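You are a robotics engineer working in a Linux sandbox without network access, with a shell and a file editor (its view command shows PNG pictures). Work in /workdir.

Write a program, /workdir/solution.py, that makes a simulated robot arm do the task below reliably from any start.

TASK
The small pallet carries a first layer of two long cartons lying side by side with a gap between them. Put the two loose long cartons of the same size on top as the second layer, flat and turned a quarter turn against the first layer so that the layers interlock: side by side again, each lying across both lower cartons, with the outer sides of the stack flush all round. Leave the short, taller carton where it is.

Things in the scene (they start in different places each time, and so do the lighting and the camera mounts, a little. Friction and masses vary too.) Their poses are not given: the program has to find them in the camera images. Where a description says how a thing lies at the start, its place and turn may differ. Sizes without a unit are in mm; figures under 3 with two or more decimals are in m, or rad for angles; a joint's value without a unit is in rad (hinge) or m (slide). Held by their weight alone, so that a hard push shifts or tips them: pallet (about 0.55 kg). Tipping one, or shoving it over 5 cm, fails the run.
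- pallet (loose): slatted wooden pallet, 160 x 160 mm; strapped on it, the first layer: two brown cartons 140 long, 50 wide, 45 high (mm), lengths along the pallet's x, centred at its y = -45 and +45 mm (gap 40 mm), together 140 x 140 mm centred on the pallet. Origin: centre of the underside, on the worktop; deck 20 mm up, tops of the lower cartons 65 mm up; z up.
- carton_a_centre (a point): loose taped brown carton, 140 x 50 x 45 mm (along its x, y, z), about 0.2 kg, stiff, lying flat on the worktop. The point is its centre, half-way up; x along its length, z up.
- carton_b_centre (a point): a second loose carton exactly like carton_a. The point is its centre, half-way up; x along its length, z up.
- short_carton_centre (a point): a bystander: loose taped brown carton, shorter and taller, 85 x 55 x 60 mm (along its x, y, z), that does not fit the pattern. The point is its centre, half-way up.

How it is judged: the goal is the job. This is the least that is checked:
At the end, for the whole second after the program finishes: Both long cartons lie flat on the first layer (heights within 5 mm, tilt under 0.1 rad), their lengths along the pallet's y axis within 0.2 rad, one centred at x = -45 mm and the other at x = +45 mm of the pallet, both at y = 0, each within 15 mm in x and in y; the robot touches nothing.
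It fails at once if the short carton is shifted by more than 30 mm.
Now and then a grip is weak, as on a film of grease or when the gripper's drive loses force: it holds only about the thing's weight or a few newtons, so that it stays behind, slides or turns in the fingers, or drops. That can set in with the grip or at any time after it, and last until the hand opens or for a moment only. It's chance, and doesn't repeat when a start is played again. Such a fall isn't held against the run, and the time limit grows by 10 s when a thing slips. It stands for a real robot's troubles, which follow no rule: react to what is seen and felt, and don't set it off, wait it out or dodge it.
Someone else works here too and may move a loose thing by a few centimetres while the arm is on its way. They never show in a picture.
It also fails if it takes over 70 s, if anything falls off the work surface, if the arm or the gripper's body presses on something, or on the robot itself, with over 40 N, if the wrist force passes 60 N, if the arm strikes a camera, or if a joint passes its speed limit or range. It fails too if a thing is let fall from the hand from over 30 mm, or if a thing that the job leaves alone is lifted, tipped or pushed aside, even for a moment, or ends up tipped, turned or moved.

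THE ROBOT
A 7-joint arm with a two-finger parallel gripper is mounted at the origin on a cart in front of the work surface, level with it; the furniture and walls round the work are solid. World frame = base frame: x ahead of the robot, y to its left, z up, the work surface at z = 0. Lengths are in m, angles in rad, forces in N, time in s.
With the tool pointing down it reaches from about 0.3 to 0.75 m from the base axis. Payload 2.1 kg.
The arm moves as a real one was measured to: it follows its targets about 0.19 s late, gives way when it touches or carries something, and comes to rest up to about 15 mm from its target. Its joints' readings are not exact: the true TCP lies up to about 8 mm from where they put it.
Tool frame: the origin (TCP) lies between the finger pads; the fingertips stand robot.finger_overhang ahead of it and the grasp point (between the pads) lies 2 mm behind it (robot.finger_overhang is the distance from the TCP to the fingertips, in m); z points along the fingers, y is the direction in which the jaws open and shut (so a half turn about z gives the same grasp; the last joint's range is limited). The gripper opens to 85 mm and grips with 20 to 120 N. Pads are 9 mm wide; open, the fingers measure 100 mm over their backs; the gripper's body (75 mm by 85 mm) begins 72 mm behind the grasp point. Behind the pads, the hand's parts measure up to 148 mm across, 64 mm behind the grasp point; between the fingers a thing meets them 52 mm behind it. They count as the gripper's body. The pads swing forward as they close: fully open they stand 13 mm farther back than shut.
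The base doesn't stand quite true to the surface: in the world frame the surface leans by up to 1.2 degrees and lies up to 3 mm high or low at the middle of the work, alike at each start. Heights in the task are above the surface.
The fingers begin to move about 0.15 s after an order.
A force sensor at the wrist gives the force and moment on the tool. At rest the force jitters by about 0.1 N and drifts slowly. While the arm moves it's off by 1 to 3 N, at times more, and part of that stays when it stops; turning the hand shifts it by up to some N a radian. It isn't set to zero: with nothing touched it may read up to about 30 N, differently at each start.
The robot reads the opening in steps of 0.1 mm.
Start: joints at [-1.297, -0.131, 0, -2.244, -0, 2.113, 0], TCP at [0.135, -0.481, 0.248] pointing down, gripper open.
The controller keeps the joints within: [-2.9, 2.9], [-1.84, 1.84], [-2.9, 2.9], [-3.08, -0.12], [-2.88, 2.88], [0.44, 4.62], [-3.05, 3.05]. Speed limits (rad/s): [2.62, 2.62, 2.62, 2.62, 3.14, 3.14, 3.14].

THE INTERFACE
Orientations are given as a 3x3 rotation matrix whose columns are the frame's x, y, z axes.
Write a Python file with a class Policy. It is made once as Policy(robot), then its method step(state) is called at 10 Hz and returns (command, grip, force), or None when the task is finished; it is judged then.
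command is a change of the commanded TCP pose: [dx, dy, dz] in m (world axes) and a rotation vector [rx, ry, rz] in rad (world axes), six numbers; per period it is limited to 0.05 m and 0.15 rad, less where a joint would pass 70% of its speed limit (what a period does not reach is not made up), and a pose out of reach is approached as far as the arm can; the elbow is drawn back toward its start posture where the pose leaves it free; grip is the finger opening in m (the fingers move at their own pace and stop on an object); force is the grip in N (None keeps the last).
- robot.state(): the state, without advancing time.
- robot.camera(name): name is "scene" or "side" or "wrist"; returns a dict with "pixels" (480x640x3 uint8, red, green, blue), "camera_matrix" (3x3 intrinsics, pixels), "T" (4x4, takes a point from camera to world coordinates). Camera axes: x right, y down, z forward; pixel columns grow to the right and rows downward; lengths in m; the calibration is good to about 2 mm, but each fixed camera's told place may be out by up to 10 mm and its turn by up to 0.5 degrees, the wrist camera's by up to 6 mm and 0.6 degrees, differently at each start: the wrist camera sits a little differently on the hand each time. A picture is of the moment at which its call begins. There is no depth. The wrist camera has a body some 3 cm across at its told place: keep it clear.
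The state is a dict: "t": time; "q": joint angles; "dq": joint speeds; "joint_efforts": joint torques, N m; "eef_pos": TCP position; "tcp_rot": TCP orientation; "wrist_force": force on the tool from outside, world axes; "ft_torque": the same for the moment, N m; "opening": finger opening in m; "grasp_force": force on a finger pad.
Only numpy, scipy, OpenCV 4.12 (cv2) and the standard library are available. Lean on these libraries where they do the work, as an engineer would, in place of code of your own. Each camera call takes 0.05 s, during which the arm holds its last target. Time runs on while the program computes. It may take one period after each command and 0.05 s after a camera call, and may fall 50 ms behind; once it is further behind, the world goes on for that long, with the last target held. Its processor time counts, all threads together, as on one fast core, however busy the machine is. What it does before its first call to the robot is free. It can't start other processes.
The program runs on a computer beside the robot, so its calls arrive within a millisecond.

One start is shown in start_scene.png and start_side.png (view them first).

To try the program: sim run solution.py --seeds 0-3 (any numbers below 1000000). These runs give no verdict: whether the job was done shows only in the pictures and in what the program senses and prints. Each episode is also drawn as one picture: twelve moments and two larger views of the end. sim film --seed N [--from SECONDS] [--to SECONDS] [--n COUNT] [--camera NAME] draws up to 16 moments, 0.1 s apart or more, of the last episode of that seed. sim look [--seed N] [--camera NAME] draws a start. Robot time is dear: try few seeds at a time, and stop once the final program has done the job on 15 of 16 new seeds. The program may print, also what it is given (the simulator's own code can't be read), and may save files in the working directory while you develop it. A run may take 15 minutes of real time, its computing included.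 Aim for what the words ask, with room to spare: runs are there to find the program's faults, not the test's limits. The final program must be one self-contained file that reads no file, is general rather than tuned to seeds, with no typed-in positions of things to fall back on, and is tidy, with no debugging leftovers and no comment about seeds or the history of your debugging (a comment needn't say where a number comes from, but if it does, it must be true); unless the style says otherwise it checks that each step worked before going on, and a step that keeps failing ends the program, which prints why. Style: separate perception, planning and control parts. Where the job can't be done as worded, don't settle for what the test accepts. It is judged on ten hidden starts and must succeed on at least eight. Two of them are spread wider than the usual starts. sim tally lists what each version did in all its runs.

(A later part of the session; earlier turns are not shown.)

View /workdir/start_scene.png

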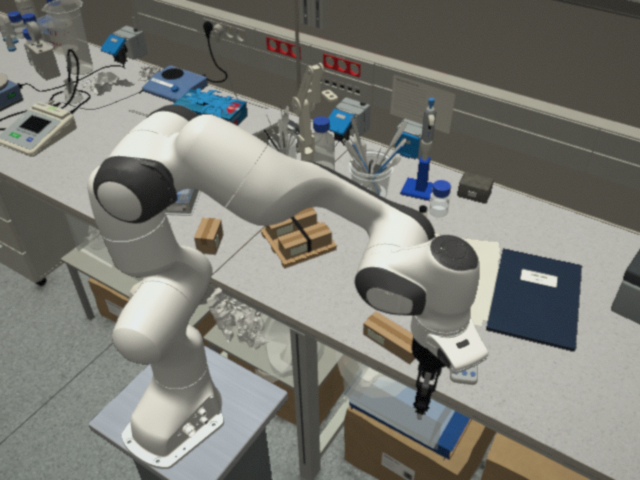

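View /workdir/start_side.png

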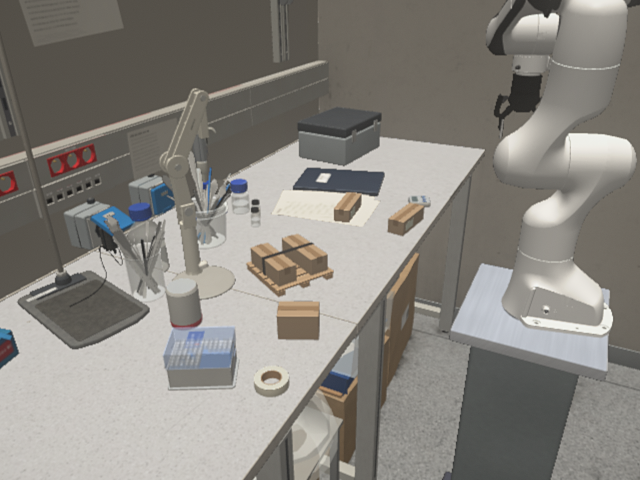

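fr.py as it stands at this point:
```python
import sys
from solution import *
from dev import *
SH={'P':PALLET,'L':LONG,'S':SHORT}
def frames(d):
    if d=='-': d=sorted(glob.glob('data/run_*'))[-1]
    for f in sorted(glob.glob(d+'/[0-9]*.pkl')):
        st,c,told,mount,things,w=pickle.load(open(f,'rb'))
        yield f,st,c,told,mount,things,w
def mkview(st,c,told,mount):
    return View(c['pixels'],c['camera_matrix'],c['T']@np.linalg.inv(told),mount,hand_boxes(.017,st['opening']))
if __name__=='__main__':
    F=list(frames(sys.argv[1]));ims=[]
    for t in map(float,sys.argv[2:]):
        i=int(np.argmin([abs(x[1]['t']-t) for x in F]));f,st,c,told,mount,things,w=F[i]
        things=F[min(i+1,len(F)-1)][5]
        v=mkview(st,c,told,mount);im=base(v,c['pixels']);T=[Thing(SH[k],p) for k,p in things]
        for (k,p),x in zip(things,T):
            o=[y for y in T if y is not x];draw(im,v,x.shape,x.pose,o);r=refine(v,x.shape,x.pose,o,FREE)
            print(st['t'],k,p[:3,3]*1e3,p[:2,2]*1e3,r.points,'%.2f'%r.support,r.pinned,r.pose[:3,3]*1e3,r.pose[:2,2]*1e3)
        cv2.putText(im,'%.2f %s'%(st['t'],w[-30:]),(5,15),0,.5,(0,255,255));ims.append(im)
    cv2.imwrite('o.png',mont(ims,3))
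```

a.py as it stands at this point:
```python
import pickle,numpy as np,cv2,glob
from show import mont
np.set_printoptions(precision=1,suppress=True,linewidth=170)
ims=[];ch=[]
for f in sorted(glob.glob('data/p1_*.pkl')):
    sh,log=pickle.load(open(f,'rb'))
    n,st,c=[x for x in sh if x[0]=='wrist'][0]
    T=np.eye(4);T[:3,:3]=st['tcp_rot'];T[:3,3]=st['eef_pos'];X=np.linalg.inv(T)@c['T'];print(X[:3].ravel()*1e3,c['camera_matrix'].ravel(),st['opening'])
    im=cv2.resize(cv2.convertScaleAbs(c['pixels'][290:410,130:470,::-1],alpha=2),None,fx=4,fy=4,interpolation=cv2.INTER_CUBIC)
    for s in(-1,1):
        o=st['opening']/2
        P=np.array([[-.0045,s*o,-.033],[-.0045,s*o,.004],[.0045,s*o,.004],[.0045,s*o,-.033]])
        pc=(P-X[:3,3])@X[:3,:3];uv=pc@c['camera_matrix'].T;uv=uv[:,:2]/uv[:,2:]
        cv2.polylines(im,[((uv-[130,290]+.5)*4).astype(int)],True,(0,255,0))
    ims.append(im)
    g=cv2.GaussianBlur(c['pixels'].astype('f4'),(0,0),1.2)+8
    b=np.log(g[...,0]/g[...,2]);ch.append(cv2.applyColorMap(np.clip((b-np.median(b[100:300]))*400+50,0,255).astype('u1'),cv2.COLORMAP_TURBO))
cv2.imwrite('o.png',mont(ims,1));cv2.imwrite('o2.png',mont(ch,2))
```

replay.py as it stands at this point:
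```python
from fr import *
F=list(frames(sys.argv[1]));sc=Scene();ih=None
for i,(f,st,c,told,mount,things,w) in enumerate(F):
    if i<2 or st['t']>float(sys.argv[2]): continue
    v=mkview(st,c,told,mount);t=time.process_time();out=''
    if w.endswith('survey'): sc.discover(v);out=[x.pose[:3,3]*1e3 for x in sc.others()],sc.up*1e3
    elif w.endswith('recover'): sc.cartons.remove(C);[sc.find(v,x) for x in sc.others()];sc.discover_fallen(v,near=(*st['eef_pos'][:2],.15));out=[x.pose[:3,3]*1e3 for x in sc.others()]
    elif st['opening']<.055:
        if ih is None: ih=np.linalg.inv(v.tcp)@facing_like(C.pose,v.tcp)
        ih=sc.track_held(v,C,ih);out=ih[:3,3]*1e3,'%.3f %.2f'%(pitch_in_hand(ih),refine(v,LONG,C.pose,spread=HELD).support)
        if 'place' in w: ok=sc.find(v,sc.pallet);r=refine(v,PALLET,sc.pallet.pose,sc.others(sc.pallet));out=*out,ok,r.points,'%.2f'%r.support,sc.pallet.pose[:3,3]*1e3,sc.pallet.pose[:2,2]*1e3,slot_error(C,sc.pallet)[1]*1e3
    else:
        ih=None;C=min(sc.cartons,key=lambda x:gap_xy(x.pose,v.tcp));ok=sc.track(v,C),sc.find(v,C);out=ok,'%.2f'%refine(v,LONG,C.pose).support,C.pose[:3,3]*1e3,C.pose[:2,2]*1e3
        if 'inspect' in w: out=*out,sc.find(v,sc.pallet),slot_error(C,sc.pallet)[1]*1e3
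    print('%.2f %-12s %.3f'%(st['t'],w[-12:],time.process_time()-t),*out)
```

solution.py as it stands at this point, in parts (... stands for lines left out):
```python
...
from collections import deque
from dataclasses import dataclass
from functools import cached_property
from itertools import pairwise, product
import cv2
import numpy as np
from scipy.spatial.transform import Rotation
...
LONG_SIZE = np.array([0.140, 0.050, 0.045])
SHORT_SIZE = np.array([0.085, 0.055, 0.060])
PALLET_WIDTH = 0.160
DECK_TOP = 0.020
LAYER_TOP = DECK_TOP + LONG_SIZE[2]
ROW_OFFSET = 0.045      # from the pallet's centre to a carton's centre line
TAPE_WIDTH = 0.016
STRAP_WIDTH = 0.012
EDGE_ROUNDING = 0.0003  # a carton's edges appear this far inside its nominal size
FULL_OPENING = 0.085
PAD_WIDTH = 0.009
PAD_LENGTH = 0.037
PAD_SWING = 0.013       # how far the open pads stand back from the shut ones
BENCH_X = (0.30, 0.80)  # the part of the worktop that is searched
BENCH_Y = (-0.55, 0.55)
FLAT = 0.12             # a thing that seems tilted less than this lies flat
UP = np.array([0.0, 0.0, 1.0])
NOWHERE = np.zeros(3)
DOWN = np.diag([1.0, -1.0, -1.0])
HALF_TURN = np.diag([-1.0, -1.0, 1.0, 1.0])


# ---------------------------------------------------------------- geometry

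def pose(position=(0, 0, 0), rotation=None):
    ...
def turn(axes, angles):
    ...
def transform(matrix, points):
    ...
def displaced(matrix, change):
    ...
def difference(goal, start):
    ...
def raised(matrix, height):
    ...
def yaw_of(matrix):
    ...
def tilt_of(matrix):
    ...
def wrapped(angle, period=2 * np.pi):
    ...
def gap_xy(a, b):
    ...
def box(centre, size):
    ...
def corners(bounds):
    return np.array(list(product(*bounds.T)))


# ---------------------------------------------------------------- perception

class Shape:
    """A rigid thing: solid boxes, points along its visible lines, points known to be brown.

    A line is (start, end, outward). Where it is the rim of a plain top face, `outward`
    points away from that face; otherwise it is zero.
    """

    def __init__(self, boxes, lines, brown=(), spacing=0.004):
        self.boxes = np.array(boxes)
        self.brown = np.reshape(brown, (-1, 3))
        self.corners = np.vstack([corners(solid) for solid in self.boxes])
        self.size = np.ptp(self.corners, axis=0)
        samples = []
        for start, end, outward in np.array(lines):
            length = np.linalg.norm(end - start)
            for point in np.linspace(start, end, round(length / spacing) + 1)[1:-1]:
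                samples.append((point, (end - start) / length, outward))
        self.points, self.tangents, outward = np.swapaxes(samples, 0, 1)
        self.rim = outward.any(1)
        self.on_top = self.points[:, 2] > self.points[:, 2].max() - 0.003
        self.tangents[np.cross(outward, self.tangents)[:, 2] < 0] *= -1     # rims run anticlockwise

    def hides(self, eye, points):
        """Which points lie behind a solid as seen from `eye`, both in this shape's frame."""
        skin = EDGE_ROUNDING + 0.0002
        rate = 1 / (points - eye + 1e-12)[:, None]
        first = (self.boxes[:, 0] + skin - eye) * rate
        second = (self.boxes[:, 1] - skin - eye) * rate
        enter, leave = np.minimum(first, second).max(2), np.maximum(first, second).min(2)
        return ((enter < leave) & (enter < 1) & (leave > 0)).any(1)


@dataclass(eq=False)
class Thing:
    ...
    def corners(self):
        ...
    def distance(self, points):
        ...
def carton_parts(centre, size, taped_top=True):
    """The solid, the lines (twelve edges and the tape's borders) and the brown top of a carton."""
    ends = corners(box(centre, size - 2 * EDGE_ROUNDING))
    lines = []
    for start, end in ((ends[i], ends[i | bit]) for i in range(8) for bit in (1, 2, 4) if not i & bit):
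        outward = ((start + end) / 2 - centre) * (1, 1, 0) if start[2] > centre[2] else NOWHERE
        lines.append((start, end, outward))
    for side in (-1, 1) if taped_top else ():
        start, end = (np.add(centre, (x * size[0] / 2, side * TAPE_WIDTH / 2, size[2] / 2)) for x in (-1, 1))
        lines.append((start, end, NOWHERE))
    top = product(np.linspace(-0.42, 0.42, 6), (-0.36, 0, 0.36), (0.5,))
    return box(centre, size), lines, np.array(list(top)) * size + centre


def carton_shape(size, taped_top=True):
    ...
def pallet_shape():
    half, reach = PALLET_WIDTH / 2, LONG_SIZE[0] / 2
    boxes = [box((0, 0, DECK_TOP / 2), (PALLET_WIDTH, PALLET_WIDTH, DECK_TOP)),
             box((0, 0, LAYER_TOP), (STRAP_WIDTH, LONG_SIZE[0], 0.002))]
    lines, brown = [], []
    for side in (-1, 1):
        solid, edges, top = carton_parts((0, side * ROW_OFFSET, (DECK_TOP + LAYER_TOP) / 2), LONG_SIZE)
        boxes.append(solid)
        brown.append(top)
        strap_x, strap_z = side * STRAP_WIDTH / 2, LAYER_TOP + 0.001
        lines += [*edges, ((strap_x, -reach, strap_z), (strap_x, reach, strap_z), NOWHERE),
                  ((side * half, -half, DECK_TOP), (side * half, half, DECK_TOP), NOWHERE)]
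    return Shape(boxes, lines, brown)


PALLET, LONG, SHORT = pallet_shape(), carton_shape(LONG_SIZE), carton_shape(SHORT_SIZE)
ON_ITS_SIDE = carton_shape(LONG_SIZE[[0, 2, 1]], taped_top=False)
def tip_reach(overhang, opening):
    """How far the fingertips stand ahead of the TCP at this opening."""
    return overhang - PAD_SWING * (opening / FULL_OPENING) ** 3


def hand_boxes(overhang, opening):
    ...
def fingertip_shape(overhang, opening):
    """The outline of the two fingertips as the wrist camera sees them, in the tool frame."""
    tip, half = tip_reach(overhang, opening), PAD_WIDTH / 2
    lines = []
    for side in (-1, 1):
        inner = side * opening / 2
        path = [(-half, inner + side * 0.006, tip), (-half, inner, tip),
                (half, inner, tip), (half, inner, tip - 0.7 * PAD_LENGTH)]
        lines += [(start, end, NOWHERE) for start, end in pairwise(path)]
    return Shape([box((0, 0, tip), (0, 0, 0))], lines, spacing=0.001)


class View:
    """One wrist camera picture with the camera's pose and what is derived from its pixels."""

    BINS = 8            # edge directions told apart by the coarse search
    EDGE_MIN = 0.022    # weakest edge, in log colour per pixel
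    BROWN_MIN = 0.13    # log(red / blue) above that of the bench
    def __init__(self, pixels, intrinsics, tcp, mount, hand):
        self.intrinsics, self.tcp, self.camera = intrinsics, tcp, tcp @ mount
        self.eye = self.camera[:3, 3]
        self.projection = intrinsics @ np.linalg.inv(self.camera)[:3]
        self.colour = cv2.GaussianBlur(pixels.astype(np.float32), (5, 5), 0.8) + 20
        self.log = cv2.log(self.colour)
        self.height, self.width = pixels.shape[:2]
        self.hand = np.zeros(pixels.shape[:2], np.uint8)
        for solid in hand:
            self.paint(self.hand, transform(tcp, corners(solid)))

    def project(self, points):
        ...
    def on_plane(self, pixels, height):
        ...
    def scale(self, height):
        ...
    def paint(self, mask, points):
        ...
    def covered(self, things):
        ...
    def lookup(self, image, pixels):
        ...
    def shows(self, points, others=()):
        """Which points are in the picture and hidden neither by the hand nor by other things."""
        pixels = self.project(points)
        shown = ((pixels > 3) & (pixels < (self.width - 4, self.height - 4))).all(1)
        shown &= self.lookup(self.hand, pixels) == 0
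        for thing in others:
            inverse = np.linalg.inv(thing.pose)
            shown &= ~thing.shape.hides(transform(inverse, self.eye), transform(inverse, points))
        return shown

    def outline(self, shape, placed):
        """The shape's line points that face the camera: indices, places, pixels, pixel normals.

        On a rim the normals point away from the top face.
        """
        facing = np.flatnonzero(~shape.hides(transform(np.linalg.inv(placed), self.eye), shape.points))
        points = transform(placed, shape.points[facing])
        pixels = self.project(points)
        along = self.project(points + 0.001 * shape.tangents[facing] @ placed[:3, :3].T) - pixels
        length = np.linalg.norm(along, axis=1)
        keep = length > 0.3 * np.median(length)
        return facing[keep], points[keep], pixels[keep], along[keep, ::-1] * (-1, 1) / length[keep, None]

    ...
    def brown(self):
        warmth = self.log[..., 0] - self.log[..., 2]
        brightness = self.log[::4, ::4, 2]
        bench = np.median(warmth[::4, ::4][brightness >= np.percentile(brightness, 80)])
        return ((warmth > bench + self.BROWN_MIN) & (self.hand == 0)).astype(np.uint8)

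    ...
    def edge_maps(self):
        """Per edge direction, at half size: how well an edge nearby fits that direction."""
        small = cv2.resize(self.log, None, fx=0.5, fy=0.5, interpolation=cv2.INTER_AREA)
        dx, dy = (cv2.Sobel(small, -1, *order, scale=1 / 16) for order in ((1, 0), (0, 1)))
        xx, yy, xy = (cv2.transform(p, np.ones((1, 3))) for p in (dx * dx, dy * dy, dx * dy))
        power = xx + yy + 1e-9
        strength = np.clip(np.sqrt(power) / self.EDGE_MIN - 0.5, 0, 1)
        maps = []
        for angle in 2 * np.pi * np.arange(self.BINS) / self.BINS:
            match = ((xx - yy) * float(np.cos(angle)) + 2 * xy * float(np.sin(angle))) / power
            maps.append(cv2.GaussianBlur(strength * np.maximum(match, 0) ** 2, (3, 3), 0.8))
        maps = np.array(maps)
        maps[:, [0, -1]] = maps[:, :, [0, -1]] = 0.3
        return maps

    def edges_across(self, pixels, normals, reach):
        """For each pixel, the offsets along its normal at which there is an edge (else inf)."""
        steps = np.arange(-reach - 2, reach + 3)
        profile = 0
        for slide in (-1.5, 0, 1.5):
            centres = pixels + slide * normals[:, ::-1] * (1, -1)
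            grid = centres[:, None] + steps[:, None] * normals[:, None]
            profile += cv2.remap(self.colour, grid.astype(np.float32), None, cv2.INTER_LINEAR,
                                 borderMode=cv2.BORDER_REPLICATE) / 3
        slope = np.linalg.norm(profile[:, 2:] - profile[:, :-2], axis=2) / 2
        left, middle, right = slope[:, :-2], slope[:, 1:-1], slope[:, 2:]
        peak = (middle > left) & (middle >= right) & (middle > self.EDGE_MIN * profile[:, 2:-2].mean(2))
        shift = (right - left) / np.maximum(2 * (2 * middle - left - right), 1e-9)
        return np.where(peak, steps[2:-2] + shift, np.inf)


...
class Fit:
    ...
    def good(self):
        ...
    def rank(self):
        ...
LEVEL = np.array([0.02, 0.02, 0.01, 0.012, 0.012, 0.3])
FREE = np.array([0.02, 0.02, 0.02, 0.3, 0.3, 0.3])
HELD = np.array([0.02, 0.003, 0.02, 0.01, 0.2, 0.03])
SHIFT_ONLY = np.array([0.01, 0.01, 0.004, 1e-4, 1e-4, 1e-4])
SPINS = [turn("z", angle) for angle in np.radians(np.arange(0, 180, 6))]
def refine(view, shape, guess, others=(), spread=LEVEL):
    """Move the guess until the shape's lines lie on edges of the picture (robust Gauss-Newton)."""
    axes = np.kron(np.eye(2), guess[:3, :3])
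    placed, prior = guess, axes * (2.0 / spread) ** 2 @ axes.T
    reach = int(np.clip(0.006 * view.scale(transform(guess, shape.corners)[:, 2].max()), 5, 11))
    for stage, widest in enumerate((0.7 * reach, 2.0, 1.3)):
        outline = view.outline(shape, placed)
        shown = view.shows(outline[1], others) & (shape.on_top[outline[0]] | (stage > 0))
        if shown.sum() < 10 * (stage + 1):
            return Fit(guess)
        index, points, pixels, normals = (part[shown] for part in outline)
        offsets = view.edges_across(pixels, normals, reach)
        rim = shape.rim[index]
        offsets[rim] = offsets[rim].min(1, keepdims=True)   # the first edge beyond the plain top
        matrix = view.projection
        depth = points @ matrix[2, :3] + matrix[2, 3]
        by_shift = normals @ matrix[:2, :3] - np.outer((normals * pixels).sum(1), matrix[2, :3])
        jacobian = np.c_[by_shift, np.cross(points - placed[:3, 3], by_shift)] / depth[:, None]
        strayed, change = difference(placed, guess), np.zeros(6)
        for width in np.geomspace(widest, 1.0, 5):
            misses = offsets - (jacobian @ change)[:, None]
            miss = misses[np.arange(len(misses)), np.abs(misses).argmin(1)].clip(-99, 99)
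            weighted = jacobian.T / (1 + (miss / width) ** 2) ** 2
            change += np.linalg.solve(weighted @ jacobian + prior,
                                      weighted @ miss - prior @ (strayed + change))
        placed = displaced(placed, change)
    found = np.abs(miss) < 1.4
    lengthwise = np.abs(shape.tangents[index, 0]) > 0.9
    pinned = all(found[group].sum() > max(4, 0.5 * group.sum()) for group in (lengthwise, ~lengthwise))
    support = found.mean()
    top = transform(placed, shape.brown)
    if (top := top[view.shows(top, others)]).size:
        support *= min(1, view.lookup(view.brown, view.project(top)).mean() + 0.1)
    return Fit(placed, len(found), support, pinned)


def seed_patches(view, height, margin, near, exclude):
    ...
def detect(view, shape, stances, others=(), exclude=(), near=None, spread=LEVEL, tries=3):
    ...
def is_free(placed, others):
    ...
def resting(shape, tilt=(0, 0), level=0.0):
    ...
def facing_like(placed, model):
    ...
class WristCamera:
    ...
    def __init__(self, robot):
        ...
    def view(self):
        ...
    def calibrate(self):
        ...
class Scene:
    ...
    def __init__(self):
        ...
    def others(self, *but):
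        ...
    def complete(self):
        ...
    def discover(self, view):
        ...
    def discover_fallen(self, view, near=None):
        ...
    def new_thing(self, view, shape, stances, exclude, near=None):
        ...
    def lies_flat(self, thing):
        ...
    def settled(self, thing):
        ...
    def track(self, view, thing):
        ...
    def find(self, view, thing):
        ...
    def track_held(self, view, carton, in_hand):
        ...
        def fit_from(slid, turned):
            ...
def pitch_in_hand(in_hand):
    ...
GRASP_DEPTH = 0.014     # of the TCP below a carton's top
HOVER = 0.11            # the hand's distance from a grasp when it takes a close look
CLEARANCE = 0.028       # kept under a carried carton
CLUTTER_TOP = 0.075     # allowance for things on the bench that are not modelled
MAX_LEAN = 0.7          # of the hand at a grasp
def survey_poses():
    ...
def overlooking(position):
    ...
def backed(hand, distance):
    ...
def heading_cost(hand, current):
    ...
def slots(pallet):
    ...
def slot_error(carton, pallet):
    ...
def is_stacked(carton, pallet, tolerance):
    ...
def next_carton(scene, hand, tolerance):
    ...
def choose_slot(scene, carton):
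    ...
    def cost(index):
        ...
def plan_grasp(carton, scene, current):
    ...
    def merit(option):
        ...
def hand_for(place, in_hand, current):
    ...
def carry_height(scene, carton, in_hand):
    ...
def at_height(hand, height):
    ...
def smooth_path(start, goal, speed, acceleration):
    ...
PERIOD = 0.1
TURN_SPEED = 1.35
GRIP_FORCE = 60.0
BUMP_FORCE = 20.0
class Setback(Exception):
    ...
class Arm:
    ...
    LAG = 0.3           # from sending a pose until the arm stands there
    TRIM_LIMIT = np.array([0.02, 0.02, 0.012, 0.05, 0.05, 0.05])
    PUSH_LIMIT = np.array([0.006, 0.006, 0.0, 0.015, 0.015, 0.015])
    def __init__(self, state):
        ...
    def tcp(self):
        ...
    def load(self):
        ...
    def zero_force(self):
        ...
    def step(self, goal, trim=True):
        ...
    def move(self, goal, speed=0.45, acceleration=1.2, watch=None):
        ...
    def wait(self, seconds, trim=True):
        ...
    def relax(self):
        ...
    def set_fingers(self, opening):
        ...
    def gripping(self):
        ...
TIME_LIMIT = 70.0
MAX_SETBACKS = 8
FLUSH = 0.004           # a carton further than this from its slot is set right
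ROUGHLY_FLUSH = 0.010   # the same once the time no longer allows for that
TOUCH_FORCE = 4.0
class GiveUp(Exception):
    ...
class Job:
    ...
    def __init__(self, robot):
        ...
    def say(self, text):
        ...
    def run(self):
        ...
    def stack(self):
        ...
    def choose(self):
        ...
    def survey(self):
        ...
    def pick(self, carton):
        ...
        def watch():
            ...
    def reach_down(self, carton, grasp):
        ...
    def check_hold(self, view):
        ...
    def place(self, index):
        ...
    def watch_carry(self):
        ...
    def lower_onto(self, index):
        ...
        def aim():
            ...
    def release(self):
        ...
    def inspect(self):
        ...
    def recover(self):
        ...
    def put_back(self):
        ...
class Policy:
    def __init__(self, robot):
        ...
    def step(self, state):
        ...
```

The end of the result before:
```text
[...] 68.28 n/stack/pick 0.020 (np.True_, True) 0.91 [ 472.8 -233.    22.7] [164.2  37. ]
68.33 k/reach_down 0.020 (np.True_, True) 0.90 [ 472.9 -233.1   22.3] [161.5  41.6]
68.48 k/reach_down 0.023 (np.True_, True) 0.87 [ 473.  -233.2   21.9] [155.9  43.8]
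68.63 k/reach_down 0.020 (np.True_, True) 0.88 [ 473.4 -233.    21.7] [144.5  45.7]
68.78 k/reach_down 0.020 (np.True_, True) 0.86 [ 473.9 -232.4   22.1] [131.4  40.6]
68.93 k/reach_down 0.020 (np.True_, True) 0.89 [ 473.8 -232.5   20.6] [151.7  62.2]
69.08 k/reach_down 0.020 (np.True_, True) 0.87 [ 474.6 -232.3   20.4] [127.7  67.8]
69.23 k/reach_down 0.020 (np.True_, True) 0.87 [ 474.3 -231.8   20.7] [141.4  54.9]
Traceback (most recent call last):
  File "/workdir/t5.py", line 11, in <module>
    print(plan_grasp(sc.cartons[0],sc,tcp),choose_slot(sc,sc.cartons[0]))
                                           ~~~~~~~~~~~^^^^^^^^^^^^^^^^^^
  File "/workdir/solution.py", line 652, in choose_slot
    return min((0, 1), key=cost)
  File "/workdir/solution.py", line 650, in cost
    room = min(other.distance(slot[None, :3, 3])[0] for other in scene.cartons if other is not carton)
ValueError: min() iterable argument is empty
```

```bash
cd /workdir; cat > a.py <<'E'
from fr import *
F=list(frames('-'));ims=[]
for t in (5.49,9.84,34.5,45.3):
    i=int(np.argmin([abs(x[1]['t']-t) for x in F]));f,st,c,told,mount,things,w=F[i];things=F[i+1][5]
    v=mkview(st,c,told,mount);im=cv2.resize(cv2.convertScaleAbs(c['pixels'][...,::-1],alpha=1.6),None,fx=3,fy=3,interpolation=cv2.INTER_CUBIC);T=[Thing(SH[k],p) for k,p in things]
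    for x in T:
        idx,pts,px,n=v.outline(x.shape,x.pose);sh=v.shows(pts,[y for y in T if y is not x])
        o=v.edges_across(px,n,10)
        for p,nn,oo,s,r in zip(px,n,o,sh,x.shape.rim[idx]):
            if not s:continue
            cv2.circle(im,tuple(((p+.5)*3).astype(int)),1,(0,255,0),-1)
            for k,a in enumerate(oo[np.isfinite(oo)]): cv2.circle(im,tuple(((p+a*nn+.5)*3).astype(int)),1,(0,0,255) if k==0 and r else (255,0,0),-1)
    ims.append(im[450:1200,250:1250])
cv2.imwrite('o.png',mont(ims,2))
E
python3 a.py
```

View /workdir/o.png

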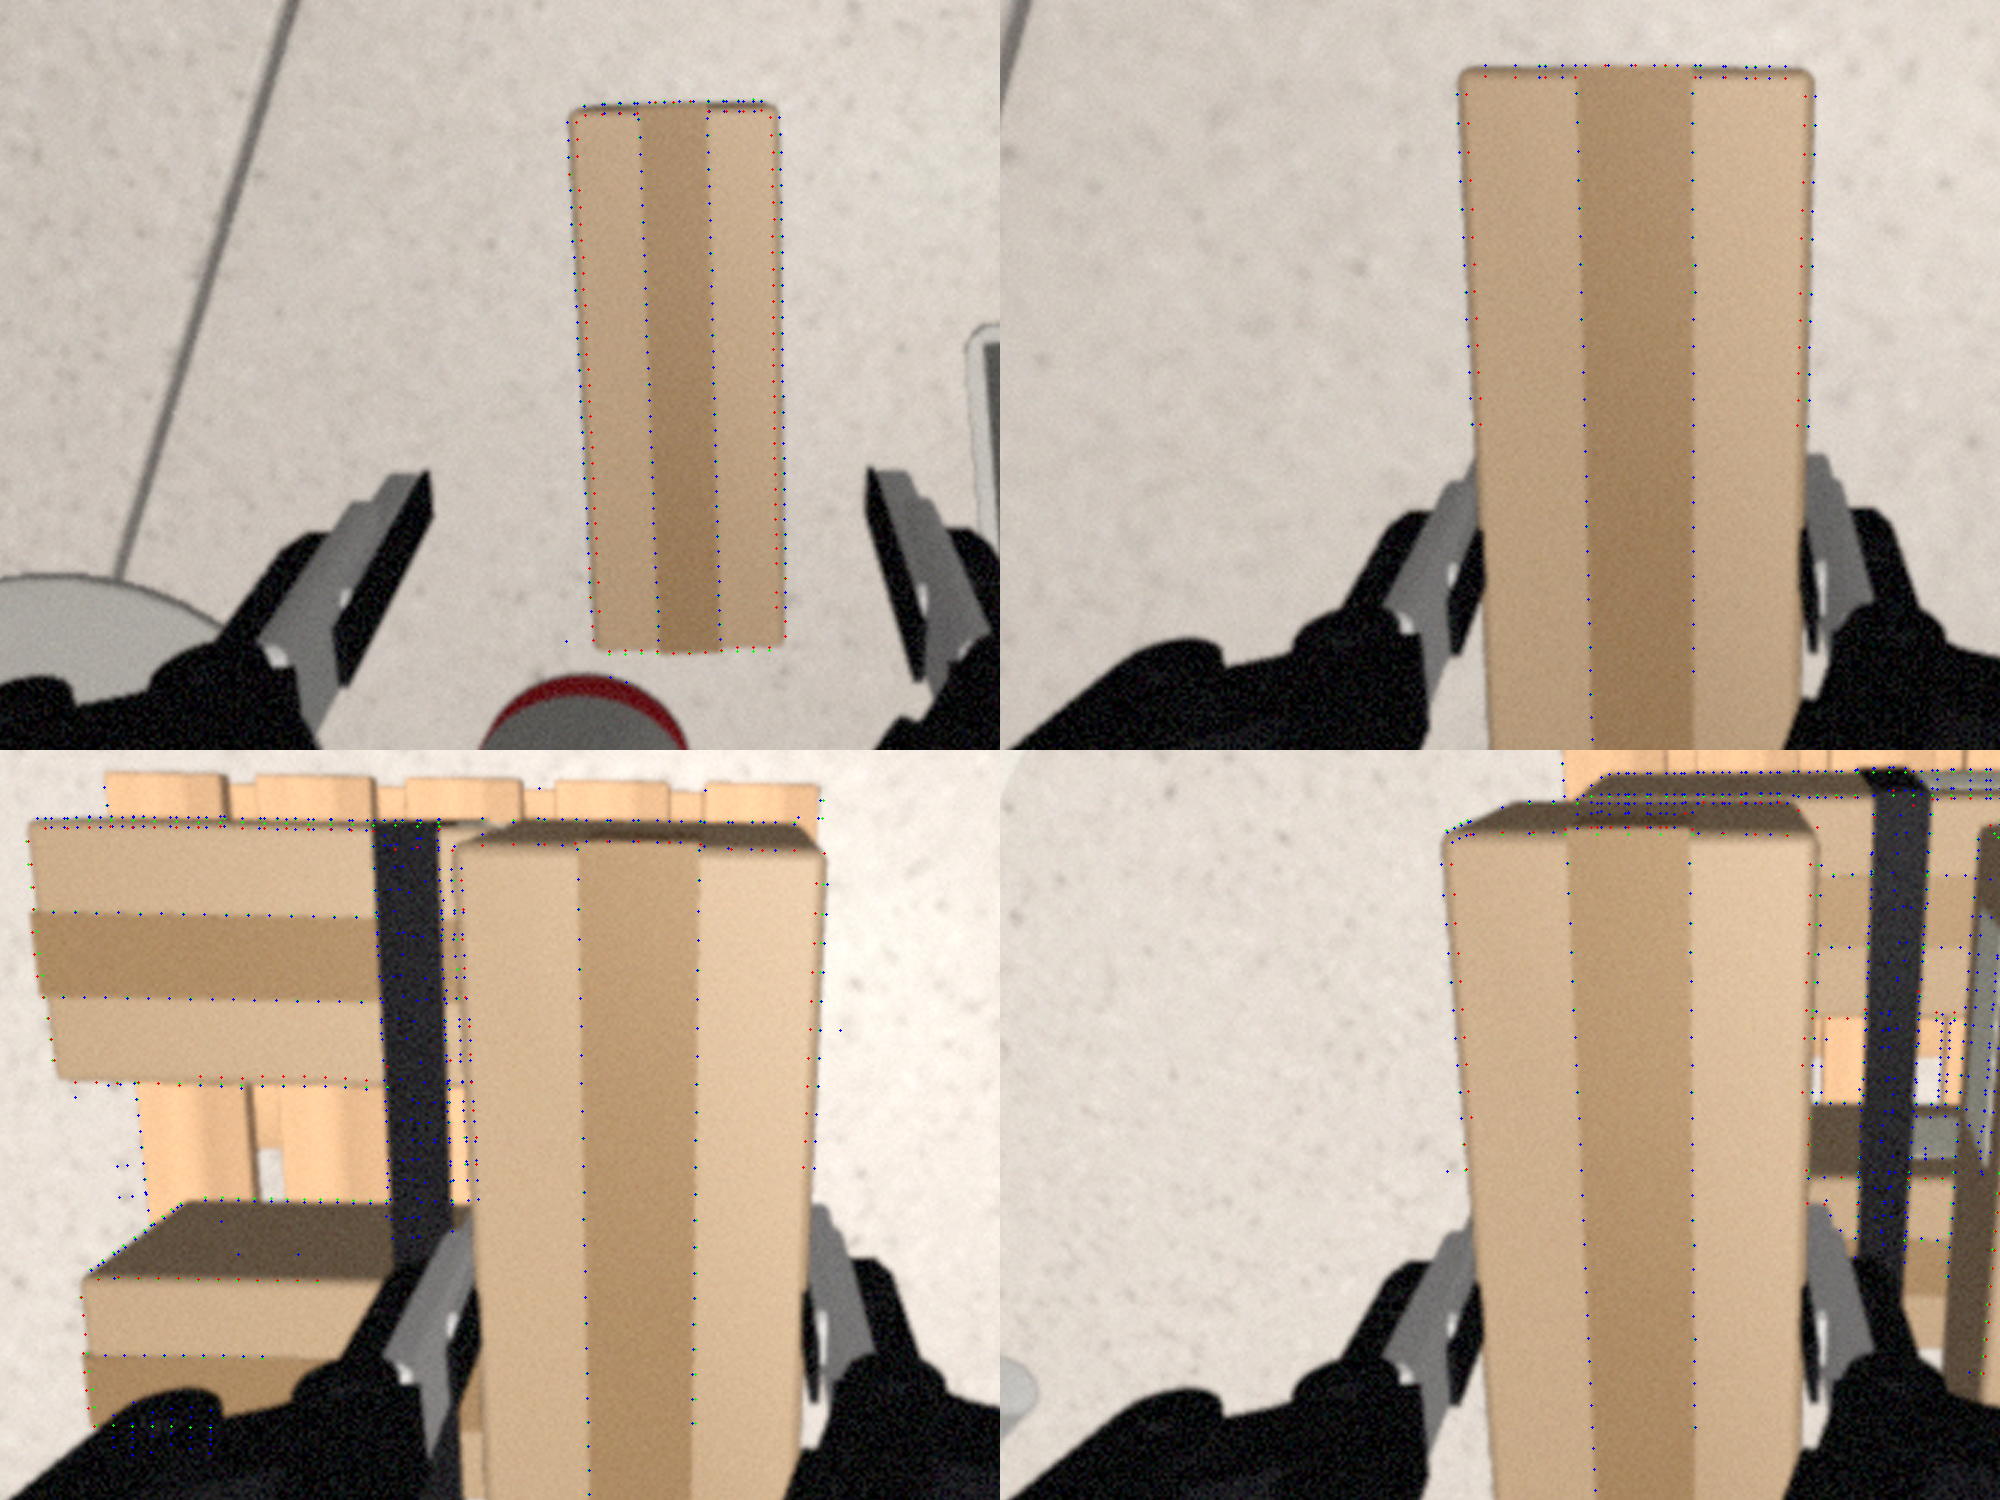

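```bash
cd /workdir; cat > ed.py <<'E'
class Ed:
    def __init__(s,f): s.f=f;s.s=open(f).read()
    def rep(s,a,b):
        assert s.s.count(a)==1,(s.s.count(a),a); s.s=s.s.replace(a,b)
    def between(s,a,b,new):
        assert s.s.count(a)==1,(s.s.count(a),a)
        i=s.s.index(a);j=s.s.index(b,i) if b else len(s.s);s.s=s.s[:i]+new+s.s[j:]
    def save(s): open(s.f,'w').write(s.s)
E
cat part1.py part2.py > solution.py; rm part1.py part2.py; python3 - <<'E'
from ed import *
e=Ed('solution.py');rep,between=e.rep,e.between
between("EDGE_ROUNDING = ","FULL_OPENING","EDGE_RADIUS = 0.002     # a carton's edges are rounded\n")
between("    A line is (start","    \"\"\"\n",'''    A line is (start, end, normal, normal): a carton's edge carries the normals of the two
    faces that it joins, any other line carries zeros.
''')
between("        samples = []","    def hides(",'''        samples = []
        for start, end, *normals in np.array(lines):
            length = np.linalg.norm(end - start)
            for point in np.linspace(start, end, round(length / spacing) + 1)[1:-1]:
                samples.append((point, (end - start) / length, *normals))
        samples = np.array(samples)
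        self.points, self.tangents, self.faces = samples[:, 0], samples[:, 1], samples[:, 2:]
        self.rim = self.faces[:, :, 2].max(1) > 0
        self.on_top = self.points[:, 2] > self.points[:, 2].max() - 0.003
        self.tangents[np.cross(self.faces.sum(1), self.tangents)[:, 2] < 0] *= -1   # rims run anticlockwise

    def lines_from(self, eye):
        """The indices of the line points that `eye` sees, and where on the rounding they appear."""
        index = np.flatnonzero(~self.hides(eye, self.points))
        points, faces = self.points[index], self.faces[index]
        facing = np.einsum("nij,nj->ni", faces, eye - points)
        weights = np.where((facing > 0).all(1, keepdims=True), 1.0, np.abs(facing[:, ::-1]))
        weights /= np.linalg.norm(weights, axis=1, keepdims=True) + 1e-12
        return index, points + EDGE_RADIUS * np.einsum("ni,nij->nj", weights - 1, faces)

''')
rep("skin = EDGE_ROUNDING + 0.0002","skin = 0.0003")
between("    ends = corners(box(centre, size - 2","    top = product(",'''    ends, lines = corners(box(centre, size)), []
    for start, end in ((ends[i], ends[i | bit]) for i in range(8) for bit in (1, 2, 4) if not i & bit):
        lines.append((start, end, *np.diag(np.sign(start - centre))[start == end]))
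    for side in (-1, 1) if taped_top else ():
        start, end = (np.add(centre, (x * size[0] / 2, side * TAPE_WIDTH / 2, size[2] / 2)) for x in (-1, 1))
        lines.append((start, end, *NO_FACES))
''')
e.s=e.s.replace("NOWHERE = np.zeros(3)","NO_FACES = np.zeros((2, 3))").replace(", NOWHERE)",", *NO_FACES)")
between("        facing = np.flatnonzero(~shape.hides(transform","        pixels = self.project(points)\n        along",'''        facing, points = shape.lines_from((self.eye - placed[:3, 3]) @ placed[:3, :3])
        points = transform(placed, points)
''')
rep("""        rim = shape.rim[index]
        offsets[rim] = offsets[rim].min(1, keepdims=True)   # the first edge beyond the plain top
""","""        # A top face is plain, so its rim lies within the rounding that begins at the first edge.
        rounding = max(3.0, 1.3 * EDGE_RADIUS * scale)
        offsets[shape.rim[index, None] & (offsets > offsets.min(1, keepdims=True) + rounding)] = np.inf
""")
rep("    reach = int(np.clip(0.006 * view.scale(transform(guess, shape.corners)[:, 2].max()), 5, 11))\n","    scale = view.scale(transform(guess, shape.corners)[:, 2].max())\n    reach = int(np.clip(0.006 * scale, 5, 11))\n")
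rep("(middle > self.EDGE_MIN * profile[:, 2:-2].mean(2))","(middle > self.EDGE_MIN * self.brightness)")
rep("        self.log = cv2.log(self.colour)\n","        self.brightness = np.percentile(self.colour[::8, ::8], 75)\n")
rep("""        warmth = self.log[..., 0] - self.log[..., 2]
        brightness = self.log[::4, ::4, 2]
        bench = np.median(warmth[::4, ::4][brightness >= np.percentile(brightness, 80)])
""","""        warmth = cv2.log(self.colour[..., 0] / self.colour[..., 2])
        blue = self.colour[::4, ::4, 2]
        bench = np.median(warmth[::4, ::4][blue >= np.percentile(blue, 80)])
""")
rep("small = cv2.resize(self.log, None, fx=0.5, fy=0.5, interpolation=cv2.INTER_AREA)","small = cv2.log(cv2.resize(self.colour, None, fx=0.5, fy=0.5, interpolation=cv2.INTER_AREA))")
rep("# weakest edge, in log colour per pixel","# weakest edge: relative change of colour per pixel")
e.save()
E
cat > a.py <<'E'
import solution
from fr import *
F=list(frames('-'));D=[]
for i in list(range(3,30,3))+list(range(32,len(F)-1,6)):
    f,st,c,told,mount,things,w=F[i];things=F[i+1][5]
    v=mkview(st,c,told,mount);T=[Thing(SH[k],p) for k,p in things]
    for x in T:
        r=refine(v,x.shape,x.pose,[y for y in T if y is not x],FREE)
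        if r.support>.85 and r.points>80: D.append((v,x,[y for y in T if y is not x]))
print(len(D))
for R in (0.0,.001,.0015,.002,.0025,.003):
    solution.EDGE_RADIUS=R;o=[]
    for v,x,ot in D:
        r=refine(v,x.shape,refine(v,x.shape,x.pose,ot,FREE).pose,ot,FREE)
        _,pts,px,n=v.outline(x.shape,r.pose);sh=v.shows(pts,ot);m=np.abs(v.edges_across(px[sh],n[sh],4)).min(1).clip(0,1.4)
        o.append((r.support,np.sqrt((m**2).mean())))
    print(R,np.mean(o,0)*1000)
E
python3 a.py; python3 replay.py - 70
```

```text
41
0.0 [851.1 679.4]
0.001 [896.2 603.3]
0.0015 [956.9 414.9]
0.002 [969.6 371.9]
0.0025 [961.2 415.3]
0.003 [946.2 405.5]
3.86 stack/survey 0.398 [array([502.6,  -7. ,   5.9]), array([ 679.1, -306.2,   40.6]), array([543.2, 346.7,  14.7]), array([ 490.4, -243.7,   31.5])] [-41.8  28.4 998.7]
5.49 n/stack/pick 0.091 (np.False_, True) 0.98 [541.9 357.4  22.8] [-37.   30.4]
5.54 k/reach_down 0.020 (np.True_, True) 1.00 [541.4 357.2  22.7] [-43.   27.9]
5.69 k/reach_down 0.019 (np.True_, True) 1.00 [541.4 356.9  22.6] [-40.3  28.8]
5.84 k/reach_down 0.020 (np.True_, True) 1.00 [541.4 356.9  22.4] [-40.3  28.9]
5.99 k/reach_down 0.020 (np.True_, True) 1.00 [541.2 357.2  22.4] [-40.9  28.7]
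6.14 k/reach_down 0.020 (np.True_, True) 1.00 [540.7 357.6  22.4] [-40.   28.7]
6.29 k/reach_down 0.020 (np.True_, True) 0.99 [540.2 357.9  22. ] [-39.9  28.5]
6.44 k/reach_down 0.021 (np.True_, True) 0.98 [539.8 358.1  21.6] [-40.   28.3]
6.59 k/reach_down 0.020 (np.True_, True) 0.97 [539.6 358.3  21.7] [-41.6  27.8]
6.74 k/reach_down 0.021 (np.True_, True) 0.98 [539.4 358.3  21.6] [-40.8  27.7]
6.89 k/reach_down 0.020 (np.True_, True) 0.97 [539.4 358.4  21.6] [-41.   27.7]
7.04 k/reach_down 0.020 (np.True_, True) 1.00 [539.4 358.5  21.7] [-41.7  27.1]
7.19 k/reach_down 0.019 (np.True_, True) 1.00 [539.4 358.5  21.7] [-41.4  27.1]
7.34 k/reach_down 0.020 (np.True_, True) 0.99 [539.4 358.5  21.6] [-40.7  27.3]
7.49 k/reach_down 0.021 (np.True_, True) 0.99 [539.4 358.4  21.7] [-40.6  28.3]
7.64 k/reach_down 0.021 (np.True_, True) 0.99 [539.5 358.4  21.6] [-40.7  28.5]
7.79 k/reach_down 0.021 (np.True_, True) 0.97 [539.4 358.3  21.6] [-40.2  29. ]
7.94 k/reach_down 0.020 (np.True_, True) 1.00 [539.3 358.4  21.9] [-40.4  27.9]
8.09 k/reach_down 0.019 (np.True_, True) 0.98 [539.6 358.7  21.7] [-35.5  29.8]
8.24 k/reach_down 0.019 (np.True_, True) 1.00 [539.2 358.8  21.7] [-39.6  28.2]
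8.39 k/reach_down 0.019 (np.True_, True) 1.00 [539.  359.   21.7] [-41.5  27.3]
8.54 k/reach_down 0.019 (np.True_, True) 1.00 [538.9 359.   21.6] [-41.6  26.8]
8.69 k/reach_down 0.020 (np.True_, True) 1.00 [538.8 359.   21.5] [-41.5  26.1]
8.84 k/reach_down 0.019 (np.True_, True) 0.99 [538.8 359.   21.6] [-42.3  26.5]
8.99 k/reach_down 0.019 (np.True_, True) 0.99 [538.8 359.   21.5] [-40.9  27. ]
9.14 k/reach_down 0.020 (np.True_, True) 0.99 [538.9 359.   21.5] [-38.3  28.5]
9.29 k/reach_down 0.020 (np.True_, True) 0.98 [539.1 359.   21.4] [-36.   29.3]
9.84 n/stack/pick 0.014 [-1.1  0.   9.9] 0.098 1.00
9.99 n/stack/pick 0.014 [-1.2  0.   9.9] 0.098 1.00
10.14 n/stack/pick 0.014 [-1.2  0.   9.9] 0.099 1.00
10.29 n/stack/pick 0.011 [-0.8  0.1 10.4] 0.086 1.00
10.44 n/stack/pick 0.011 [-1.2  0.   9.9] 0.098 1.00
10.59 n/stack/pick 0.012 [-1.2  0.   9.9] 0.098 1.00
10.74 n/stack/pick 0.011 [-1.2  0.   9.9] 0.098 1.00
10.89 n/stack/pick 0.011 [-1.1  0.   9.9] 0.099 1.00
11.04 n/stack/pick 0.011 [-1.1  0.  10. ] 0.098 1.00
12.69 /stack/place 0.139 [-0.9 -0.   9.1] 0.086 1.00 True 154 0.94 [498.5   1.1   1.9] [-38.1  21.8] [-9.4  7.2 41.9]
19.73 tack/recover 0.188 [503.6  -4.3   4.4] [ 679.1 -306.2   40.6] [ 490.4 -243.7   31.5] [544.8 347.5  20.3]
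28.18 n/stack/pick 0.020 (np.True_, True) 1.00 [543.8 354.4  23.7] [-43.6  27.6]
28.23 k/reach_down 0.020 (np.True_, True) 0.99 [543.7 354.4  23.7] [-43.7  27.6]
28.38 k/reach_down 0.020 (np.True_, True) 1.00 [543.6 354.3  23.4] [-43.2  27.8]
28.53 k/reach_down 0.020 (np.True_, True) 1.00 [543.5 354.2  23.3] [-42.3  27.9]
28.68 k/reach_down 0.020 (np.True_, True) 0.99 [543.2 354.5  23.2] [-42.8  28. ]
28.83 k/reach_down 0.021 (np.True_, True) 0.99 [542.7 355.   23.1] [-43.9  27.5]
28.98 k/reach_down 0.021 (np.True_, True) 0.99 [542.1 355.3  22.5] [-43.3  27.4]
29.13 k/reach_down 0.021 (np.True_, True) 0.98 [541.7 355.6  22.2] [-43.   27.3]
29.28 k/reach_down 0.021 (np.True_, True) 0.98 [541.3 355.8  22.3] [-44.5  25.8]
29.43 k/reach_down 0.023 (np.True_, True) 0.98 [541.1 356.   22.1] [-44.5  25.5]
29.58 k/reach_down 0.020 (np.True_, True) 0.98 [540.8 356.1  22. ] [-44.8  25.1]
29.73 k/reach_down 0.020 (np.True_, True) 0.98 [540.7 356.3  22. ] [-44.6  24.9]
30.28 n/stack/pick 0.011 [0.8 0.  7. ] 0.023 0.97
30.43 n/stack/pick 0.011 [0.8 0.  7.1] 0.023 0.97
30.58 n/stack/pick 0.012 [0.8 0.1 7.1] 0.023 0.97
30.73 n/stack/pick 0.010 [0.8 0.  7. ] 0.025 0.97
30.88 n/stack/pick 0.011 [0.8 0.  7. ] 0.026 0.97
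31.03 n/stack/pick 0.011 [0.8 0.  7. ] 0.025 0.97
31.18 n/stack/pick 0.011 [0.9 0.  7. ] 0.025 0.97
31.33 n/stack/pick 0.012 [0.9 0.  7.1] 0.024 0.97
31.48 n/stack/pick 0.012 [0.9 0.  7. ] 0.025 0.97
33.13 /stack/place 0.142 [ 0.7 -0.   7. ] 0.023 0.98 True 194 0.87 [498.5   1.7   2.3] [-38.4  22.5] [-6.9 -3.5 38.3]
33.18 e/lower_onto 0.027 [ 0.5 -0.1  5.3] 0.024 0.97 True 179 0.88 [498.6   1.7   2.2] [-39.5  23.4] [-7.2 -3.  40.2]
33.33 e/lower_onto 0.028 [ 0.5 -0.2  5.1] 0.027 0.98 True 198 0.87 [498.6   2.    2.3] [-38.   22.4] [-5.5 -2.5 40. ]
33.48 e/lower_onto 0.027 [ 0.7 -0.   7.7] 0.021 0.95 True 244 0.88 [498.1   2.3   2.9] [-36.4  26. ] [-3.1 -2.4 31.2]
33.63 e/lower_onto 0.028 [ 1.  -0.   7.6] 0.025 0.97 True 209 0.89 [498.    2.7   2.6] [-34.8  25. ] [ 1.1  0.3 22.9]
33.78 e/lower_onto 0.028 [ 0.9 -0.   7. ] 0.026 0.91 True 222 0.91 [498.    3.1   2.5] [-35.7  23.4] [ 3.1  2.5 17.9]
33.93 e/lower_onto 0.028 [ 0.9 -0.   6.8] 0.026 0.94 True 220 0.92 [497.9   3.2   2.4] [-36.   23.8] [ 3.2  3.2 14.5]
34.08 e/lower_onto 0.029 [ 0.8 -0.   6.6] 0.027 0.95 True 219 0.91 [497.8   3.3   2.4] [-35.7  23.6] [ 3.6  3.6 11.7]
34.23 e/lower_onto 0.028 [ 0.8 -0.1  6.6] 0.028 0.95 True 215 0.92 [497.8   3.4   2.4] [-36.1  23.4] [3.9 3.7 9.3]
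34.38 e/lower_onto 0.029 [ 0.8 -0.   6.7] 0.026 0.96 True 214 0.92 [497.7   3.3   2.4] [-35.4  24. ] [3.3 2.8 7.7]
34.53 e/lower_onto 0.029 [ 0.9 -0.   6.8] 0.025 0.95 True 223 0.89 [497.6   3.2   2.3] [-34.3  25.3] [1.5 0.7 7.1]
34.68 e/lower_onto 0.030 [ 0.6 -0.   6.8] 0.015 0.94 True 258 0.89 [497.8   3.3   2.3] [-35.1  22.8] [-0.3 -1.2  6.8]
34.83 e/lower_onto 0.030 [ 0.7 -0.2  5.5] 0.030 0.96 True 264 0.82 [497.8   3.1   2.1] [-36.6  25.1] [-1.  -2.2  6.8]
34.98 e/lower_onto 0.030 [ 2.9 -0.   6.3] 0.105 0.87 True 268 0.85 [497.5   2.7   2.1] [-36.5  29.4] [-2.1 -5.2  5.5]
36.73 tack/inspect 0.029 (np.True_, True) 0.85 [471.1  34.   90.2] [-41.2  29.8] True [-4.2 -5.4  1.7]
38.32 n/stack/pick 0.086 (np.False_, True) 1.00 [ 481.3 -236.7   27.4] [-41.5  28.9]
38.37 k/reach_down 0.020 (np.True_, True) 1.00 [ 481.3 -236.7   27.2] [-41.6  28.9]
38.52 k/reach_down 0.020 (np.True_, True) 1.00 [ 481.4 -236.8   27.4] [-41.1  29.2]
38.67 k/reach_down 0.019 (np.True_, True) 1.00 [ 481.4 -236.6   27.5] [-41.   29.5]
38.82 k/reach_down 0.020 (np.True_, True) 1.00 [ 481.4 -236.    27.3] [-41.1  29.4]
38.97 k/reach_down 0.020 (np.True_, True) 0.98 [ 481.3 -235.3   27. ] [-40.9  29.6]
39.12 k/reach_down 0.021 (np.True_, True) 0.98 [ 481.1 -234.9   26.8] [-41.3  28.7]
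39.27 k/reach_down 0.021 (np.True_, True) 0.98 [ 481.  -234.5   26.5] [-40.5  28.6]
39.42 k/reach_down 0.021 (np.True_, True) 0.98 [ 480.9 -234.4   26.3] [-40.4  28.8]
39.57 k/reach_down 0.020 (np.True_, True) 0.98 [ 480.9 -234.2   26.3] [-39.9  29.1]
39.72 k/reach_down 0.021 (np.True_, True) 0.98 [ 480.9 -233.9   26.5] [-40.9  26.6]
39.87 k/reach_down 0.020 (np.True_, True) 0.98 [ 480.8 -233.7   26.4] [-40.1  27.5]
40.02 k/reach_down 0.021 (np.True_, True) 0.97 [ 480.8 -233.4   26.3] [-40.7  26.1]
40.17 k/reach_down 0.020 (np.True_, True) 0.96 [ 480.7 -233.2   26.1] [-39.6  26.2]
40.32 k/reach_down 0.020 (np.True_, True) 0.96 [ 480.7 -233.    26. ] [-39.2  26.3]
40.47 k/reach_down 0.019 (np.True_, True) 0.97 [ 480.6 -232.9   26. ] [-39.2  26.2]
40.62 k/reach_down 0.020 (np.True_, True) 0.96 [ 480.6 -232.9   26. ] [-39.8  25.2]
40.77 k/reach_down 0.020 (np.True_, True) 0.97 [ 480.6 -233.    26. ] [-39.2  26.1]
40.92 k/reach_down 0.020 (np.True_, True) 0.96 [ 480.6 -232.9   26. ] [-39.2  25.2]
41.07 k/reach_down 0.019 (np.True_, True) 0.96 [ 480.6 -233.    25.9] [-39.   26.8]
41.22 k/reach_down 0.019 (np.True_, True) 0.97 [ 480.7 -233.    25.9] [-39.8  25.9]
41.37 k/reach_down 0.019 (np.True_, True) 0.98 [ 480.7 -233.    26. ] [-40.1  25.5]
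41.92 n/stack/pick 0.011 [-1.6 -0.   8.7] -0.010 0.97
42.07 n/stack/pick 0.011 [-1.6 -0.   8.7] -0.011 0.97
42.22 n/stack/pick 0.011 [-1.6 -0.   8.7] -0.011 0.97
42.37 n/stack/pick 0.011 [-1.6 -0.   8.7] -0.011 0.97
42.52 n/stack/pick 0.011 [-1.6 -0.   8.6] -0.010 0.97
42.67 n/stack/pick 0.011 [-1.6 -0.   8.8] -0.011 0.97
42.82 n/stack/pick 0.011 [-1.6 -0.   8.9] -0.010 0.97
42.97 n/stack/pick 0.011 [-1.6 -0.   9. ] -0.011 0.97
43.12 n/stack/pick 0.012 [-1.5  0.   9. ] -0.010 0.97
43.27 n/stack/pick 0.011 [-1.6 -0.   8.9] -0.009 0.97
44.62 /stack/place 0.027 [-1.7  0.1  9. ] -0.011 0.89 True 176 0.89 [497.9  -1.9   0.3] [-35.9  31.6] [-2.2 -3.  82.5]
44.67 e/lower_onto 0.027 [-1.7  0.   8.8] -0.011 0.96 True 180 0.91 [497.9  -1.9   0.5] [-36.1  30.6] [-3.4 -3.1 82.1]
44.82 e/lower_onto 0.027 [-1.7 -0.   8.5] -0.010 0.97 True 183 0.90 [497.9  -1.8   0.5] [-37.2  30.2] [-6.4 -1.5 80.9]
44.97 e/lower_onto 0.027 [-1.7 -0.   8.6] -0.011 0.97 True 203 0.91 [497.6  -1.3   0.2] [-37.6  29. ] [-10.2  -1.7  74. ]
45.12 e/lower_onto 0.027 [-1.7  0.   8.7] -0.012 0.97 True 190 0.91 [497.6  -0.5   0.5] [-39.7  27.7] [-7.   2.6 59.4]
45.27 e/lower_onto 0.027 [-2.4  0.1  9.6] -0.037 0.91 True 161 0.88 [497.3   0.3   0.5] [-39.3  27.8] [-3.1  7.3 45.7]
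45.42 e/lower_onto 0.027 [-3.1  0.2 10.2] -0.057 0.90 True 139 0.87 [497.2   0.8   0.7] [-39.6  28.2] [ 0.8 10.8 33.5]
45.67 e/lower_onto 0.026 [-1.6  0.1  9.4] -0.012 0.89 True 109 0.82 [496.9   1.1   0.6] [-39.6  28.5] [ 7.4 10.3 21.1]
45.90 e/lower_onto 0.026 [-2.   0.1  9.3] -0.021 0.94 True 125 0.83 [496.9   1.2   0.5] [-39.   27.3] [ 6.9  7.3 21.7]
46.05 e/lower_onto 0.026 [-1.7  0.1  9. ] -0.010 0.86 True 110 0.81 [497.    0.7   0.6] [-39.9  27.7] [ 7.2  5.5 23.6]
46.20 e/lower_onto 0.026 [-1.7  0.1  9.3] -0.009 0.91 True 129 0.83 [497.1   0.2   0.6] [-39.1  28.6] [ 5.3 -0.3 24.2]
46.35 e/lower_onto 0.096 [-1.8 -0.   8.5] -0.009 0.97 False 112 0.63 [497.1   0.2   0.6] [-39.1  28.6] [ 0.9 -7.5 21.7]
46.50 e/lower_onto 0.026 [-1.8 -0.   8.4] -0.009 0.97 True 117 0.84 [497.1  -0.1   0.5] [-41.3  25.8] [-2.7 -9.4 16.2]
46.65 e/lower_onto 0.131 [-1.8 -0.   8.5] -0.009 0.94 False 118 0.68 [497.1  -0.1   0.5] [-41.3  25.8] [-4.1 -7.7  9.8]
46.80 e/lower_onto 0.027 [-3.   0.2 10.3] -0.044 0.92 True 116 0.75 [497.5   1.3  -3.4] [-41.8  28. ] [-5.7 -3.8  9.9]
46.95 e/lower_onto 0.109 [-1.7 -0.   8.5] -0.006 0.97 False 123 0.70 [497.5   1.3  -3.4] [-41.8  28. ] [-7.5 -6.2 11.5]
47.10 e/lower_onto 0.102 [-1.7 -0.   8.4] -0.001 0.97 False 133 0.69 [497.5   1.3  -3.4] [-41.8  28. ] [-9.  -6.7 10.1]
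47.25 e/lower_onto 0.110 [-1.7 -0.   8.5] -0.006 0.96 False 133 0.69 [497.5   1.3  -3.4] [-41.8  28. ] [-8.4 -6.3  9.8]
47.40 e/lower_onto 0.109 [-1.7 -0.   8.4] -0.005 0.97 False 124 0.71 [497.5   1.3  -3.4] [-41.8  28. ] [-6.7 -4.2  9.8]
47.55 e/lower_onto 0.027 [-1.9 -0.   8.6] -0.012 0.97 True 133 0.74 [497.8   2.1  -3.4] [-44.9  24.8] [-4.2 -0.8 10.2]
47.70 e/lower_onto 0.026 [-1.8 -0.1  8.2] -0.008 0.96 True 118 0.81 [496.8   0.6   1. ] [-41.6  27.4] [-0.8  0.4  6.9]
47.85 e/lower_onto 0.026 [-1.7 -0.1  8.2] -0.006 0.97 True 118 0.76 [496.8   0.7   1.1] [-41.2  27.5] [0.6 1.1 5.9]
56.70 tack/recover 0.340 [492.6  -8.   -6.2] [ 669.8 -299.    36. ] [464.5  28.   79.5] [ 479.1 -238.3   27.7]
63.63 n/stack/pick 0.020 (np.True_, True) 1.00 [ 477.5 -232.6   27.7] [-40.9  29.5]
63.68 k/reach_down 0.020 (np.True_, True) 0.99 [ 477.6 -232.5   28.3] [-41.5  29.1]
63.83 k/reach_down 0.020 (np.True_, True) 1.00 [ 477.6 -232.4   27.9] [-40.9  29.5]
63.98 k/reach_down 0.019 (np.True_, True) 1.00 [ 477.7 -232.1   27.8] [-40.5  29.5]
64.13 k/reach_down 0.020 (np.True_, True) 1.00 [ 477.8 -231.6   27.5] [-39.5  31.1]
64.28 k/reach_down 0.021 (np.True_, True) 1.00 [ 478.  -231.1   27.1] [-38.8  31.8]
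64.43 k/reach_down 0.021 (np.True_, True) 0.98 [ 478.2 -230.6   27. ] [-38.2  33. ]
64.58 k/reach_down 0.021 (np.True_, True) 0.99 [ 478.3 -230.2   26.6] [-37.7  32.7]
65.53 n/stack/pick 0.020 (np.True_, True) 1.00 [ 477.8 -232.2   27.8] [-39.3  32.2]
65.58 k/reach_down 0.019 (np.True_, True) 0.99 [ 477.8 -232.2   28. ] [-39.6  31.8]
65.73 k/reach_down 0.020 (np.True_, True) 1.00 [ 477.8 -232.1   27.9] [-39.7  31.2]
65.88 k/reach_down 0.019 (np.True_, True) 0.99 [ 477.8 -232.    27.8] [-39.3  31.5]
66.03 k/reach_down 0.020 (np.True_, True) 1.00 [ 477.9 -231.6   27.5] [-39.1  32.2]
66.18 k/reach_down 0.021 (np.True_, True) 0.99 [ 478.1 -231.1   27.2] [-38.7  32.1]
66.33 k/reach_down 0.021 (np.True_, True) 0.99 [ 478.3 -230.6   26.9] [-38.2  33.2]
66.48 k/reach_down 0.021 (np.True_, True) 1.00 [ 478.4 -230.2   26.7] [-37.5  33.5]
66.63 k/reach_down 0.021 (np.True_, True) 0.99 [ 478.4 -230.1   26.7] [-37.5  33.6]
66.78 k/reach_down 0.020 (np.True_, True) 0.99 [ 478.4 -230.1   26.7] [-37.6  33.4]
66.93 k/reach_down 0.020 (np.True_, True) 0.98 [ 478.4 -230.2   26.6] [-37.   33.8]
67.08 k/reach_down 0.021 (np.True_, True) 0.99 [ 478.4 -230.    26.7] [-37.4  33.1]
67.23 k/reach_down 0.020 (np.True_, True) 1.00 [ 478.5 -229.9   26.8] [-37.   34.7]
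68.28 n/stack/pick 0.020 (np.True_, True) 0.99 [ 477.9 -232.1   28. ] [-39.5  32.3]
68.33 k/reach_down 0.020 (np.True_, True) 1.00 [ 477.9 -232.1   27.9] [-39.3  31.8]
68.48 k/reach_down 0.020 (np.True_, True) 0.99 [ 477.9 -232.    27.9] [-39.5  31.9]
68.63 k/reach_down 0.019 (np.True_, True) 0.98 [ 477.9 -231.9   27.8] [-39.3  32.2]
68.78 k/reach_down 0.021 (np.True_, True) 1.00 [ 478.  -231.5   27.4] [-39.   32.2]
68.93 k/reach_down 0.021 (np.True_, True) 1.00 [ 478.1 -231.    27.2] [-38.3  32.9]
69.08 k/reach_down 0.021 (np.True_, True) 1.00 [ 478.3 -230.6   26.9] [-38.   33.2]
69.23 k/reach_down 0.020 (np.True_, True) 0.98 [ 478.4 -230.2   26.7] [-37.7  33.3]
```

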